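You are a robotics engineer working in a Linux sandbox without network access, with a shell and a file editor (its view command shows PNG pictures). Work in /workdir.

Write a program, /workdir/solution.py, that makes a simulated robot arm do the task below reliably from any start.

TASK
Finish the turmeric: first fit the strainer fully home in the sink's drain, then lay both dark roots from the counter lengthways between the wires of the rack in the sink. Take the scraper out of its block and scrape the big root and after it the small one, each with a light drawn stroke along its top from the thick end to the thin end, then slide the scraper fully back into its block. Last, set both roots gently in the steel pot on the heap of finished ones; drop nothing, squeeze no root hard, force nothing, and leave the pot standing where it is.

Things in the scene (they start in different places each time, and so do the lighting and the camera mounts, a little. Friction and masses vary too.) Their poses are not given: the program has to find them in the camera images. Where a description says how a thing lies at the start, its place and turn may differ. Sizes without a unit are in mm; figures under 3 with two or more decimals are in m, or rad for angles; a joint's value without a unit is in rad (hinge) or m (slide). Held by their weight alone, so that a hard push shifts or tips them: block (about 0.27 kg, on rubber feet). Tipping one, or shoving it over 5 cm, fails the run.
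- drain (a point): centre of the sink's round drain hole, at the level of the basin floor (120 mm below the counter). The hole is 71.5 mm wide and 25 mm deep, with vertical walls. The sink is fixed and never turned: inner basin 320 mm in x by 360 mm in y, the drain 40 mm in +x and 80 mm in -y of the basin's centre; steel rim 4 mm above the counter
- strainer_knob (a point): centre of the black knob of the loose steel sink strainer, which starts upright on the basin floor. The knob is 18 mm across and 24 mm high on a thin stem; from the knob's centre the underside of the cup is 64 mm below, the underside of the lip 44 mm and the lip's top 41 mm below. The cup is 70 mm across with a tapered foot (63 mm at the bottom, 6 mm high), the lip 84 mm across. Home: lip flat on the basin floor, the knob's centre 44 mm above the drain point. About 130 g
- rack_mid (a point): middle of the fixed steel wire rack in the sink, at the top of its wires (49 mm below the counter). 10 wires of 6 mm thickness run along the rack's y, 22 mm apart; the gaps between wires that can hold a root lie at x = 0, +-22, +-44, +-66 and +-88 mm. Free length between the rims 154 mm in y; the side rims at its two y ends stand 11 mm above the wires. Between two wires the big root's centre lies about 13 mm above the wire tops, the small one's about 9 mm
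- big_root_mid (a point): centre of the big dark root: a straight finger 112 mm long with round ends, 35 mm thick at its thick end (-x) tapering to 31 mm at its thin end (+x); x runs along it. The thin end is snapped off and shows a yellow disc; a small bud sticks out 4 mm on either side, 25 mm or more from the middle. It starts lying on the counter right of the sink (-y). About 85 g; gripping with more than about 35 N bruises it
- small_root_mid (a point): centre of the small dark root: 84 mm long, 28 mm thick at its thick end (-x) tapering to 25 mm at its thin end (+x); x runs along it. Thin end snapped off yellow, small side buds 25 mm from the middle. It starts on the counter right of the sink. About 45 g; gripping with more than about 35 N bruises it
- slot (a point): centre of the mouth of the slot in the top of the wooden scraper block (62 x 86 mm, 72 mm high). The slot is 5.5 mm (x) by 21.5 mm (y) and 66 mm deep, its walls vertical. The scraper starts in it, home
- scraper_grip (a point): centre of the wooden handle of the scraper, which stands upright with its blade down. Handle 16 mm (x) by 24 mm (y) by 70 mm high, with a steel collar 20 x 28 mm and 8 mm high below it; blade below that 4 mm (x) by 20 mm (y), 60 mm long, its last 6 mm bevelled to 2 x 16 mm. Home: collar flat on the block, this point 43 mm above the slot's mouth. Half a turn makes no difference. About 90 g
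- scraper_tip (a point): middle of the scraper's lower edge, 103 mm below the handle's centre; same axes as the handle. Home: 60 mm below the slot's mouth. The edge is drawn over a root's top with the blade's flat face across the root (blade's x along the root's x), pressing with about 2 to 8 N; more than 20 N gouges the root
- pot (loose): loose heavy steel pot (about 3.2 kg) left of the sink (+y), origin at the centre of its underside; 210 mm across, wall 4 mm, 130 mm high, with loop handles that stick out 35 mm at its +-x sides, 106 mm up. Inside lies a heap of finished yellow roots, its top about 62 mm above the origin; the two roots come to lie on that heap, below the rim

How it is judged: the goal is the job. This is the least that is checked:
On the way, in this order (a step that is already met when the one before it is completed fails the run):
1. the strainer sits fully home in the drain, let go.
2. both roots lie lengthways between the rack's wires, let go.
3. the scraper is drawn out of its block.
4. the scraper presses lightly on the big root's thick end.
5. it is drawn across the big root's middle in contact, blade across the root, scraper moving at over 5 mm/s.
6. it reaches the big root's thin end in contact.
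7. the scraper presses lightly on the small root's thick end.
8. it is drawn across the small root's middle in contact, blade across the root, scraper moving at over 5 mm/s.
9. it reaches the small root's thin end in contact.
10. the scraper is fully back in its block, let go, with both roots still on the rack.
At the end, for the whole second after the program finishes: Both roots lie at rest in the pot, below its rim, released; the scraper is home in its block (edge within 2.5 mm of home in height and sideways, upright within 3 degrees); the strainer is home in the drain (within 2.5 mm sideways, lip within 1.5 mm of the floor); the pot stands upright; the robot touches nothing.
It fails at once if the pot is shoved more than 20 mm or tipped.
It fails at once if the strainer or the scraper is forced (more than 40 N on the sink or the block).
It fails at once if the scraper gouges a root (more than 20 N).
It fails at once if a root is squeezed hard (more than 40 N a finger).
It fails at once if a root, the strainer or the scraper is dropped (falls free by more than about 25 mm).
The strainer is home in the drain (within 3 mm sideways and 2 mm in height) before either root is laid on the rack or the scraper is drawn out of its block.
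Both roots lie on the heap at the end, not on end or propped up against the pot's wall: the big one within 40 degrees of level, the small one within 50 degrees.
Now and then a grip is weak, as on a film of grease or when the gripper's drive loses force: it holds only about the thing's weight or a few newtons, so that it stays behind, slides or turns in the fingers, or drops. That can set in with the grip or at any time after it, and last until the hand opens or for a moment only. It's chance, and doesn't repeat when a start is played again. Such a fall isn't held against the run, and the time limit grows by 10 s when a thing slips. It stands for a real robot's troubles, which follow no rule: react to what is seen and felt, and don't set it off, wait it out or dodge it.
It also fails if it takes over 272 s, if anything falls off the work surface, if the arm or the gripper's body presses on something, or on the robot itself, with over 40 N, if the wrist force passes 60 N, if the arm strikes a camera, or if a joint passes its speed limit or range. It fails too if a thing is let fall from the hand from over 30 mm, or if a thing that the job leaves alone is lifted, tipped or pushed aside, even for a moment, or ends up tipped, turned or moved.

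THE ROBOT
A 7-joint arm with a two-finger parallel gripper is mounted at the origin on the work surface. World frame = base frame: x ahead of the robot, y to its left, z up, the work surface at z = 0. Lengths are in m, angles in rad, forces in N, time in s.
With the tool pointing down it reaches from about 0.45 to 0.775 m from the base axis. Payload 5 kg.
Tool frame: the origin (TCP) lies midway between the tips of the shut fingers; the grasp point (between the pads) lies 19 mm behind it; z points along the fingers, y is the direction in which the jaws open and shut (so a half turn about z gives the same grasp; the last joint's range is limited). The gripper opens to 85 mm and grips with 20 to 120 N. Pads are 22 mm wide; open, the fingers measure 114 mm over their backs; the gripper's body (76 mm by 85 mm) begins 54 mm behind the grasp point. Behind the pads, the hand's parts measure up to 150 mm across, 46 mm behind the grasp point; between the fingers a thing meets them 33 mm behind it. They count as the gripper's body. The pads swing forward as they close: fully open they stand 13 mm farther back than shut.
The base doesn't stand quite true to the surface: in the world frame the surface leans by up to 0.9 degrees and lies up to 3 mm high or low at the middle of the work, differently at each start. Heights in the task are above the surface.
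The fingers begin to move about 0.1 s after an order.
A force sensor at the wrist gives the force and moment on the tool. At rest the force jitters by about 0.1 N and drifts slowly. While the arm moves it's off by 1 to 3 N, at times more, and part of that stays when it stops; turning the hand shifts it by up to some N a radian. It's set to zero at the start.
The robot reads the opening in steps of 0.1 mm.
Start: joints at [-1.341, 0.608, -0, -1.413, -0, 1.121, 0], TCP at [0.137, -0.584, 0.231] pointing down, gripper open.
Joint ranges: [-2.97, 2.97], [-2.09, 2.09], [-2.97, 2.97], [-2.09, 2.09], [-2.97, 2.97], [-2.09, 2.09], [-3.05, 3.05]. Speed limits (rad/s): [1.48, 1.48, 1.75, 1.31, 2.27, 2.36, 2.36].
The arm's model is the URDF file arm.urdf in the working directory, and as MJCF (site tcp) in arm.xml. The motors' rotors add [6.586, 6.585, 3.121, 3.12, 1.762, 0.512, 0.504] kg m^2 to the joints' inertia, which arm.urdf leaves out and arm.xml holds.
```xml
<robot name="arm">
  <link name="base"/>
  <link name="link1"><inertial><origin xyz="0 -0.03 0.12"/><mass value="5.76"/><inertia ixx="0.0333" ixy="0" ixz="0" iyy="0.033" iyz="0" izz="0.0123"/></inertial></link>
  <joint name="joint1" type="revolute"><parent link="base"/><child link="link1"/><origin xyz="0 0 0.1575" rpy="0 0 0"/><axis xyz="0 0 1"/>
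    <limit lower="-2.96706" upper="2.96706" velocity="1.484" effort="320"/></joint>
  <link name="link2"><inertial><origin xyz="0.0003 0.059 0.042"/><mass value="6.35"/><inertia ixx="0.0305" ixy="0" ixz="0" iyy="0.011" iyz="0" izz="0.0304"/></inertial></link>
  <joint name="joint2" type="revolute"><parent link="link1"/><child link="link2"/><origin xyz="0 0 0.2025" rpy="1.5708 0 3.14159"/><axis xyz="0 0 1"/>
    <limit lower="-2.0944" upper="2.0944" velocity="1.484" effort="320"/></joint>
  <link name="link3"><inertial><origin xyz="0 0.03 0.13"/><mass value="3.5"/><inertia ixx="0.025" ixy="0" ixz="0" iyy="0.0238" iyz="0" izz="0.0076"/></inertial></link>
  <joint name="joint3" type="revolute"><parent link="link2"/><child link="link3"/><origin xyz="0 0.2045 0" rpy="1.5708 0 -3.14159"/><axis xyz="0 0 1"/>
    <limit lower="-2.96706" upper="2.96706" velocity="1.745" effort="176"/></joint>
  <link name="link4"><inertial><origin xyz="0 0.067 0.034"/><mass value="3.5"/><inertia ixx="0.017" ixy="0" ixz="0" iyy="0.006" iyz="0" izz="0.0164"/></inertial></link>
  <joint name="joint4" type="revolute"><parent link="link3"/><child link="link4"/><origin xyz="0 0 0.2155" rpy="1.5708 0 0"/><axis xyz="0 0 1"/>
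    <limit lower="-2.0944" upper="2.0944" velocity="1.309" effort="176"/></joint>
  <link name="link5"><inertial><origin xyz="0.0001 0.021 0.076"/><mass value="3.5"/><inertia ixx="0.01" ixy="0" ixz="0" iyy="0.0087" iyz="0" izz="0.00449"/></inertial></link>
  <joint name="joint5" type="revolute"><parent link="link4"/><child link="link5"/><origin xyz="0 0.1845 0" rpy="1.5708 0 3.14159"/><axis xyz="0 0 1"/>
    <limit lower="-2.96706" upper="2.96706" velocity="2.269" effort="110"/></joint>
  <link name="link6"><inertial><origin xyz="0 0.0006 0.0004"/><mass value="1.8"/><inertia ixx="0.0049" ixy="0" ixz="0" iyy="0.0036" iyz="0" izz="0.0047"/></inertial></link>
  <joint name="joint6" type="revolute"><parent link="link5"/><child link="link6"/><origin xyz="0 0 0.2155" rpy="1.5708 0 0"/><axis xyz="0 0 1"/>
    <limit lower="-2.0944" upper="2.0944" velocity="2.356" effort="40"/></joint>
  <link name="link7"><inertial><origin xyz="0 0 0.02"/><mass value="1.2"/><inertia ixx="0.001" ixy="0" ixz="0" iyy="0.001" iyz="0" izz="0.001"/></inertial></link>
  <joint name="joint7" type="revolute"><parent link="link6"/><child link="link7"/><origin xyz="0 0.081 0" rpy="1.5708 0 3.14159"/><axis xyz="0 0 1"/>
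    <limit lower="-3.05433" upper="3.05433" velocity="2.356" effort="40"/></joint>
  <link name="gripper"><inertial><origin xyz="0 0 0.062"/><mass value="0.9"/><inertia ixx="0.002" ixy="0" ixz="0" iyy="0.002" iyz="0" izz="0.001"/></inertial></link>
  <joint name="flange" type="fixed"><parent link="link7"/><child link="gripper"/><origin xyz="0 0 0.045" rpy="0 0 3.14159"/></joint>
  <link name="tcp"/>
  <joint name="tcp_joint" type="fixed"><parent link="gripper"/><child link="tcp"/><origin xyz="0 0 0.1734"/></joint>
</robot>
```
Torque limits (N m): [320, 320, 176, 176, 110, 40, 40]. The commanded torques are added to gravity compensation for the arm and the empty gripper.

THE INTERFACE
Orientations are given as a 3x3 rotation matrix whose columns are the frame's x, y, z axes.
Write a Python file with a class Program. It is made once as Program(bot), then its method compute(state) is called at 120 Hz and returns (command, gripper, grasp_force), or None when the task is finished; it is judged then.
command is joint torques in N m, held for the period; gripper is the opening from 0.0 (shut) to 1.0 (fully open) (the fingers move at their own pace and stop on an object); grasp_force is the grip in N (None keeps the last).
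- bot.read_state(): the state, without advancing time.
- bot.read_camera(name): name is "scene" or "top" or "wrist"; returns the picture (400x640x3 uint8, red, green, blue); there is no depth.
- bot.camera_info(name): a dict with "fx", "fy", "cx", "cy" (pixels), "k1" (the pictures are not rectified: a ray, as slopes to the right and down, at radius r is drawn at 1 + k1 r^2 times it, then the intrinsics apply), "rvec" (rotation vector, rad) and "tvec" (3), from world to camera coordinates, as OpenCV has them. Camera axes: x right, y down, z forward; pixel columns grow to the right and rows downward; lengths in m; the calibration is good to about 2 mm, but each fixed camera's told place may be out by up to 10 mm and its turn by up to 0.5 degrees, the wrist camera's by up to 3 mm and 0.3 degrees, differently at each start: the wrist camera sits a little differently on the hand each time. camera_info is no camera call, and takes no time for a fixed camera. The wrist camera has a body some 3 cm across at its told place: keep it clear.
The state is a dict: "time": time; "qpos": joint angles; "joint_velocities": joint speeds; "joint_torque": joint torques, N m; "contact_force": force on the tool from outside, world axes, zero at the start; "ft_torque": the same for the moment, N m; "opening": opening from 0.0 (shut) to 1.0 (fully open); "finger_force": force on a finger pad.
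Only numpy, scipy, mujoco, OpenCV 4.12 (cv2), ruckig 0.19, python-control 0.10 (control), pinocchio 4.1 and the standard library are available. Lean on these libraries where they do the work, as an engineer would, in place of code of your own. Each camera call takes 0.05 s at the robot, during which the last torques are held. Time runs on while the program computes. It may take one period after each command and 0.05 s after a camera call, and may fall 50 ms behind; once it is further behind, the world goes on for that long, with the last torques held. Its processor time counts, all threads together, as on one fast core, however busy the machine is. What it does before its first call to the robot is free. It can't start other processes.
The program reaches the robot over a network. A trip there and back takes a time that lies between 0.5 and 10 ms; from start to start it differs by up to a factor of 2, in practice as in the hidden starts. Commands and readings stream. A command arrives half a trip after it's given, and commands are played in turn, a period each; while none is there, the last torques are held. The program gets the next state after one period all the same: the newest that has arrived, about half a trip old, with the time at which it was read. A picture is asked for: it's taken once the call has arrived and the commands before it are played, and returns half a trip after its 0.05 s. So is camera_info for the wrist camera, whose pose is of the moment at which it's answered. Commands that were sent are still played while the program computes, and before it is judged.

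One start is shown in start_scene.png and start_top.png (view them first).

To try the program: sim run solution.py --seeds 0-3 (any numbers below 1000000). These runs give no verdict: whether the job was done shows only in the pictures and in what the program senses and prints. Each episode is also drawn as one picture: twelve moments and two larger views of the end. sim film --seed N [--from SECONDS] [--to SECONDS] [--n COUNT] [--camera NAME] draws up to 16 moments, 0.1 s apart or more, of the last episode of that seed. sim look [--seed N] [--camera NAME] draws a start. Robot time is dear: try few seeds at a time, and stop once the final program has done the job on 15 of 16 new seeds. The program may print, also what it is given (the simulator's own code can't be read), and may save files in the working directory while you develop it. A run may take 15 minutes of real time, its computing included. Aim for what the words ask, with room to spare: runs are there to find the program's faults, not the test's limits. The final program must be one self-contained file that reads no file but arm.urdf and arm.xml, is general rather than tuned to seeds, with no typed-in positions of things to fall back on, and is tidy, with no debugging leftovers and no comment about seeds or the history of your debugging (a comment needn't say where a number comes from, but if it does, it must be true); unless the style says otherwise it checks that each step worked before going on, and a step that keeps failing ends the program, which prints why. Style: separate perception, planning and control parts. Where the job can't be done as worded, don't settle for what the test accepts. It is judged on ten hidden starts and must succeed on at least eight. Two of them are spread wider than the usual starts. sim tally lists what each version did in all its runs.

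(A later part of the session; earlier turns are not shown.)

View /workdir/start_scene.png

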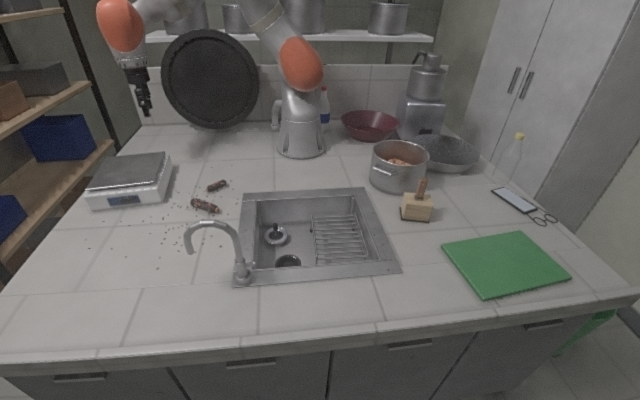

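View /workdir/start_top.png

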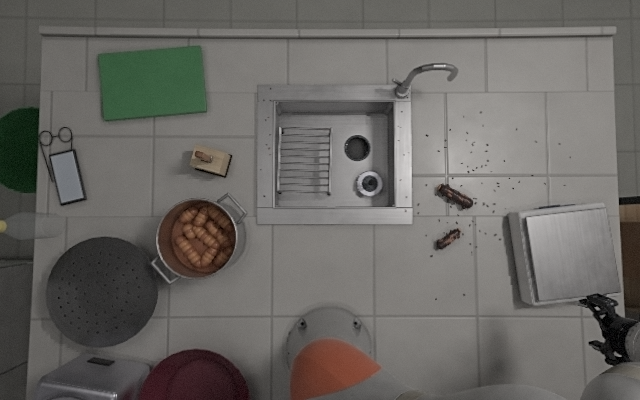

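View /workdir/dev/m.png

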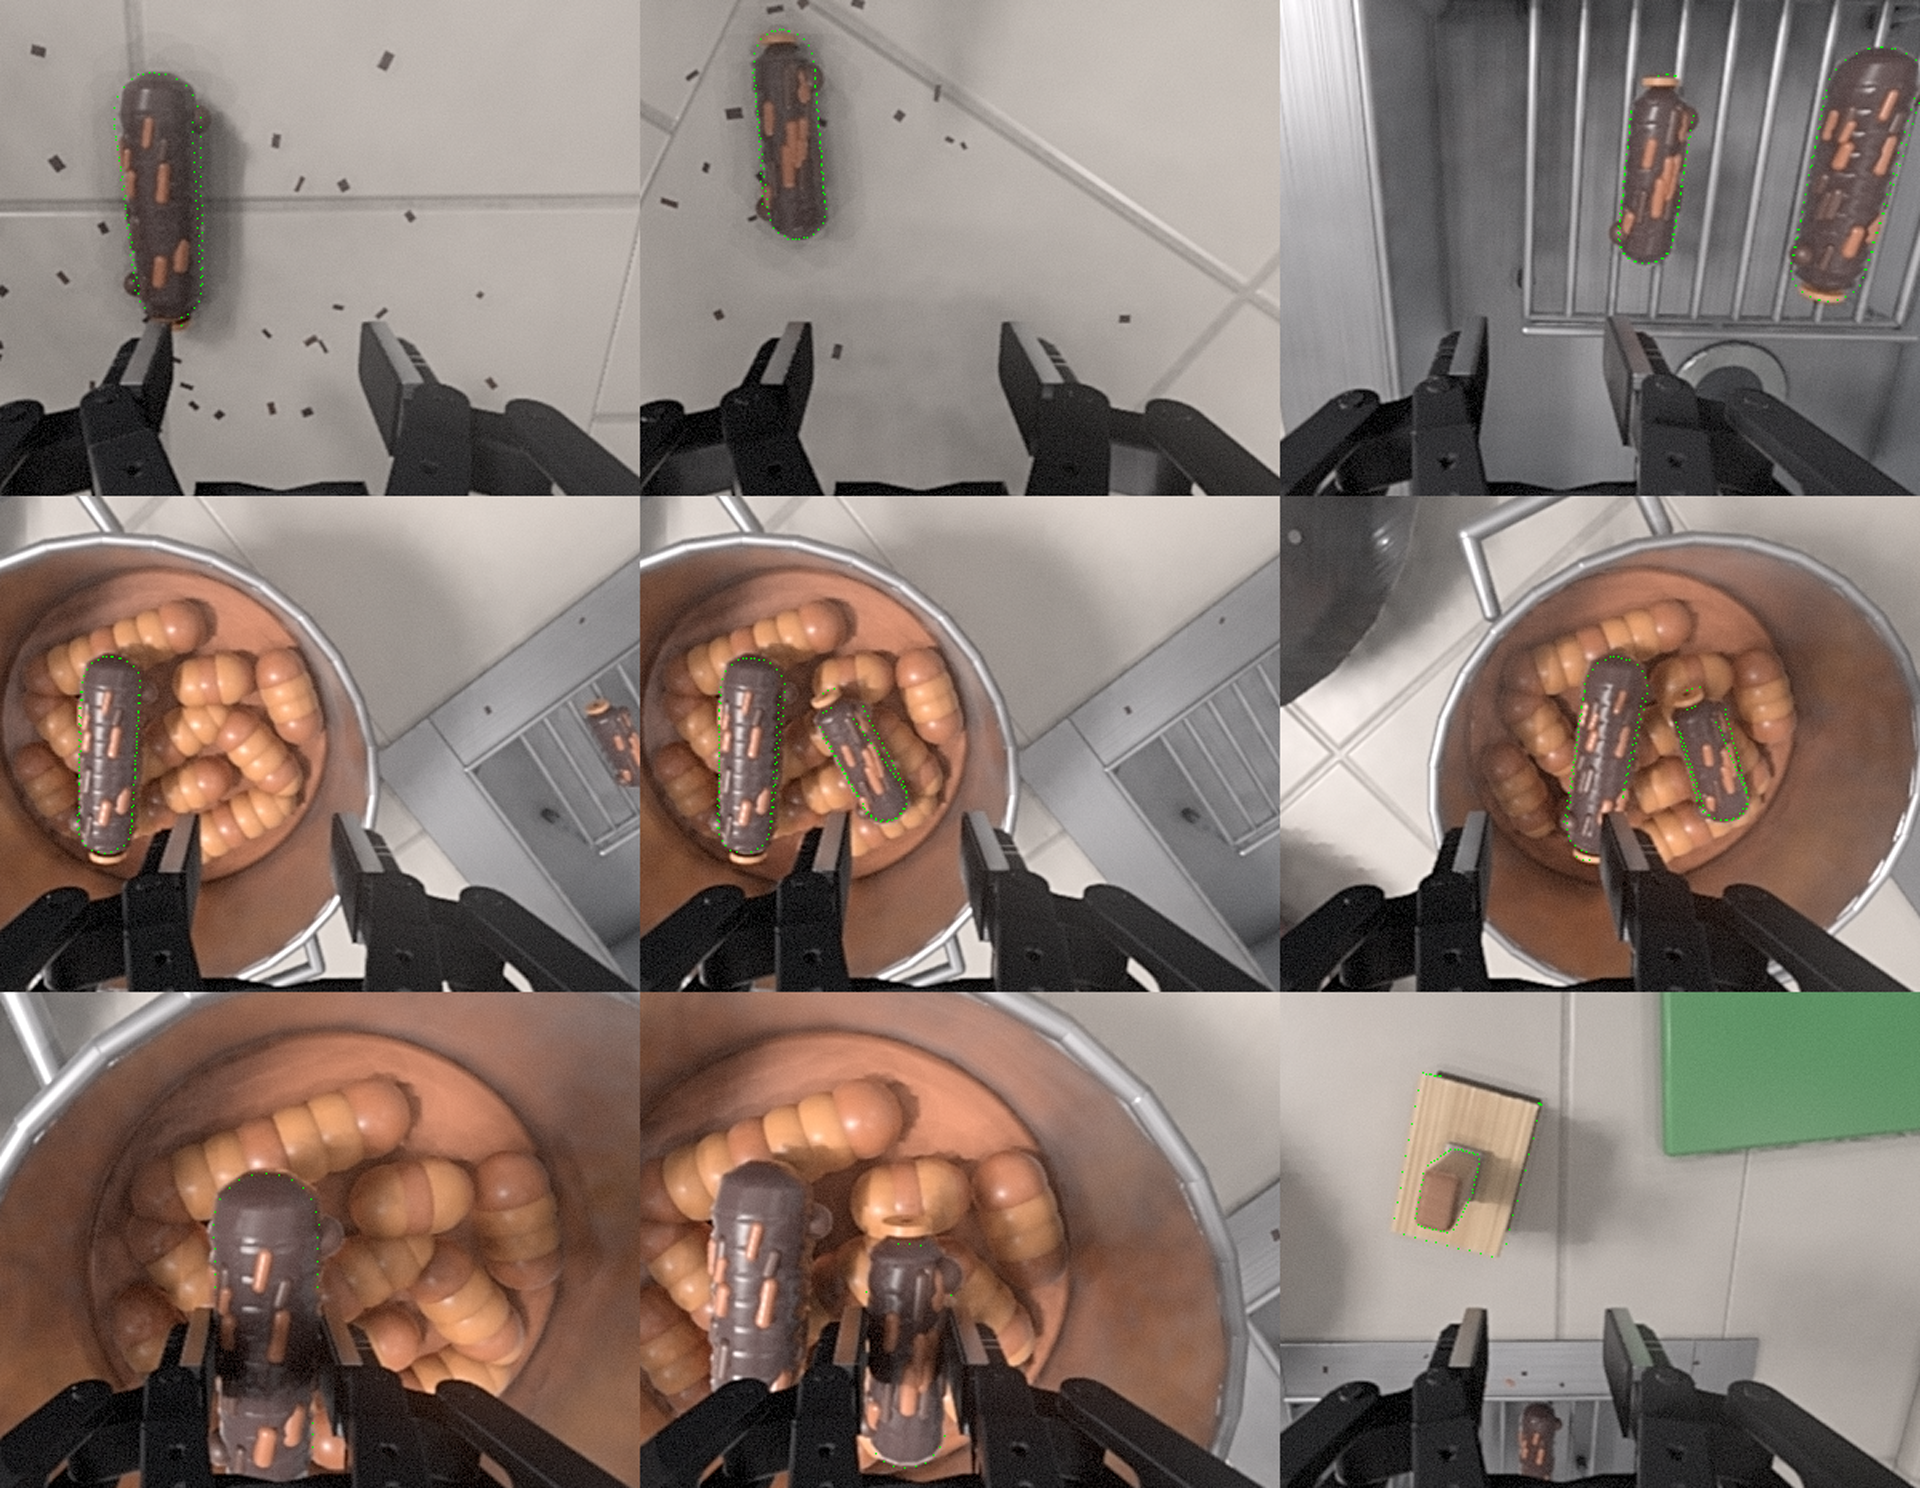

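```bash
cd /workdir; dev/py - <<'E'
from ed import *
sub(1,"score = 5 * gaussian_filter1d(fall, 2.0, axis=1) * (np.abs(slope) + 0.03)","score = 5 * gaussian_filter1d(fall, 2.5, axis=1) * (8 * slope ** 2 + 0.025)")
sub(1,"(self.red - 0.006) / 0.024","(self.red - 0.008) / 0.024")
sub(1,"(self.red - 0.045) / 0.025","(self.red - 0.05) / 0.025")
block(1,'def fit_held_root','# ---- Pot, block','''class HeldRoot:
    """Follows a root's pose in the tool frame by the yellow marks on its skin and its outline."""

    def __init__(self, view, root):
        self.first = self.root = root
        top = unit(root.axis * root.axis[2] - UP)
        arch = [np.cos(a) * top + np.sin(a) * EY for a in np.linspace(-0.9, 0.9, 13)]
        self.skin = (root.spine(40)[:, None] + root.radius * np.array(arch)).reshape(-1, 3)
        self.skin = self.skin[view.at("clear", view.tool.apply(self.skin)) > 0.5]
        marks = view.at("yellow", view.tool.apply(self.skin))
        self.marks = marks - marks.mean()

    def update(self, view, channel):
        """Returns whether the root is still between the fingers."""
        def unlikeness(x):
            slip = view.tool @ slipped(x, self.first.centre)
            marks = view.at("yellow", slip.apply(self.skin))
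            match = np.mean(marks * self.marks) / (marks.std() * self.marks.std() + 2e-5)
            line = root_outline(view, self.first.moved(slip))
            uv = np.stack([line.uv - 8 * line.normal, line.uv + 6 * line.normal])
            inside, outside = sample(getattr(view, channel), uv)
            seen = sample(view.clear, uv).min(axis=0)
            contrast = (inside - outside) @ seen / (seen.sum() + 4)
            return np.abs(x) @ (10, 8, 0.2) - match - 0.6 * contrast

        start = np.zeros(3)
        if unlikeness(start) > -1.0:
            start = min(product(np.linspace(-0.008, 0.008, 3), (0, 0.004, 0.008),
                                np.linspace(-1, 1, 21)), key=unlikeness)
        simplex = start + np.vstack([np.zeros(3), np.diag([0.002, 0.002, 0.06])])
        best = minimize(unlikeness, start, method="Nelder-Mead",
                        options={"initial_simplex": simplex, "maxfev": 60})
        self.root = self.first.moved(slipped(best.x, self.first.centre))
        return best.fun < -0.15

    @property
    def slip(self):
        """How far an end has moved in the hand since the root was gripped."""
        return np.linalg.norm(self.root.spine(2) - self.first.spine(2), axis=1).max()


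''')
sub(0,"import least_squares","import least_squares, minimize")
block(1,"        strip = view.tool.apply([arc","    def update(self, view):",'''        strip = view.tool.apply([arc + y * EY for y in np.linspace(-0.0045, 0.0045, 7)])
        red = gaussian_filter1d(view.at("red", strip), 2, axis=1)
        lit = minimum_filter1d(view.at("shade", strip), 13, axis=1) > np.log(75)
        middle = np.searchsorted(bearings, np.arctan2(-to_pads[0], to_pads[2] + 0.012))
        wood = np.median(red[:, middle - 20:middle + 20])
        if wood < 0.05:
            return None
        ends = []
        for way in (-1, 1):
            outward = red[:, middle::way]
            beyond = (outward < 0.7 * wood) & lit[:, middle::way]
            beyond[:, -20] = True
            # A warm background can only lengthen a run of wood, so a short one is trusted.
            runs = beyond.argmax(axis=1)
            run = max(np.sort(runs)[1], 12)
            fall = -np.gradient(outward[np.argsort(runs)[:3]].mean(axis=0))
            ends.append(bearings[middle::way][run - 12 + fall[run - 12:run + 6].argmax()])
        return np.array(ends) if ends[1] - ends[0] > 0.08 else None

''')
sub(0,"import gaussian_filter1d","import gaussian_filter1d, minimum_filter1d")
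block(1,"def scraper_is_home","class HeldScraper","")
sub(1,"return x[2] if quality > 0.5 else None","return x[2] if quality > 0.3 else None")
s=open('dev/t3.py').read()
s=s.replace("r=fit_held_root(V[i],R.at(-(R.radius-.005)*UP,s*EX),ch);print(i,r and (r.centre,r.axis),","h=HeldRoot(V[i],R.at(-(R.radius-.005)*UP,s*EX)) if i in(14,21) else h;print(i,h.update(V[i],ch),h.slip,")
open('dev/t3.py','w').write(s)
E
dev/py dev/t3.py | tail -n +7
```

```text
   q 0.72    q 0.65 0.85492164 [ 0.5287 -0.3567  0.0172] [-0.0204 -0.9988 -0.0447] 0.03764721 1.613436e-05
   q 0.78    q 0.86 0.8684925 [ 0.3361 -0.3841  0.0164] [ 0.5672 -0.8236  0.0051] 0.04135582 -0.00016570368
   q 0.83    q 0.83 0.8761929 [ 0.5247  0.0823 -0.041 ] [ 0.0747  0.9936 -0.0849] 0.050619304 0.007225009
   q 0.81    q 0.82 0.8846857 [ 0.5245  0.0822 -0.0412] [ 0.0649  0.9939 -0.0893] 0.053330056 0.007086312
   q 0.76    q 0.84 0.93844026 [ 0.612   0.0779 -0.0384] [-0.0434 -0.999  -0.0121] 0.07645263 0.0065540476
   q 0.8    q 0.51 0.7923579 [0.2592 0.3434 0.0796] [-0.7402 -0.6713 -0.039 ] 0.07574023 0.06886007
   q 0.84    q 0.61 0.80198693 [0.2586 0.343  0.0783] [-0.755  -0.6544  0.042 ] 0.07149851 0.07074809
   q 0.81    q 0.56 0.57952297 [0.3047 0.3029 0.074 ] [0.2867 0.9334 0.2158] 0.08410992 0.03841269
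14 True 1.2671684268316769e-05 0.029508113861083984
15 True 0.00016197575659335372 0.02756500244140625
16 True 9.448627260153813e-05 0.028719425201416016
41 True 0.0007597639078935186 0.029876708984375
21 True 1.4043350498368941e-05 0.029257535934448242
22 True 4.748968355575408e-05 0.02698040008544922
23 True 5.133162064625391e-05 0.028654098510742188
46 True 0.0012746453999497292 0.028983354568481445
   q 0.73    q 0.42 [0.5685 0.3619 0.0706] -0.004280504135790799
[-0.0009 -0.0075]
30 True [-0.0015 -0.0001  0.0919] 0.0014242182520406955
31 True [-0.002  -0.0001  0.0918] 0.001896610090163302
33 True [-0.0025 -0.0001  0.0918] 0.00236785014578566
34 True [-0.0034 -0.0001  0.0916] 0.0033069260688524957
35 True [-0.0043 -0.0001  0.0914] 0.004241546035312892
36 True [-0.0029 -0.0001  0.0917] 0.002837951268114427
37 True [-0.0015 -0.0001  0.0919] 0.0014242182520406955
   q 1.0 [ 0.6107 -0.0899 -0.1195]
   q 0.88 [-0.0002 -0.0007  0.0254]
   q 0.81 [-0.     -0.0003  0.0273]
   q 0.89 [-0.0002 -0.0003  0.0261]
```

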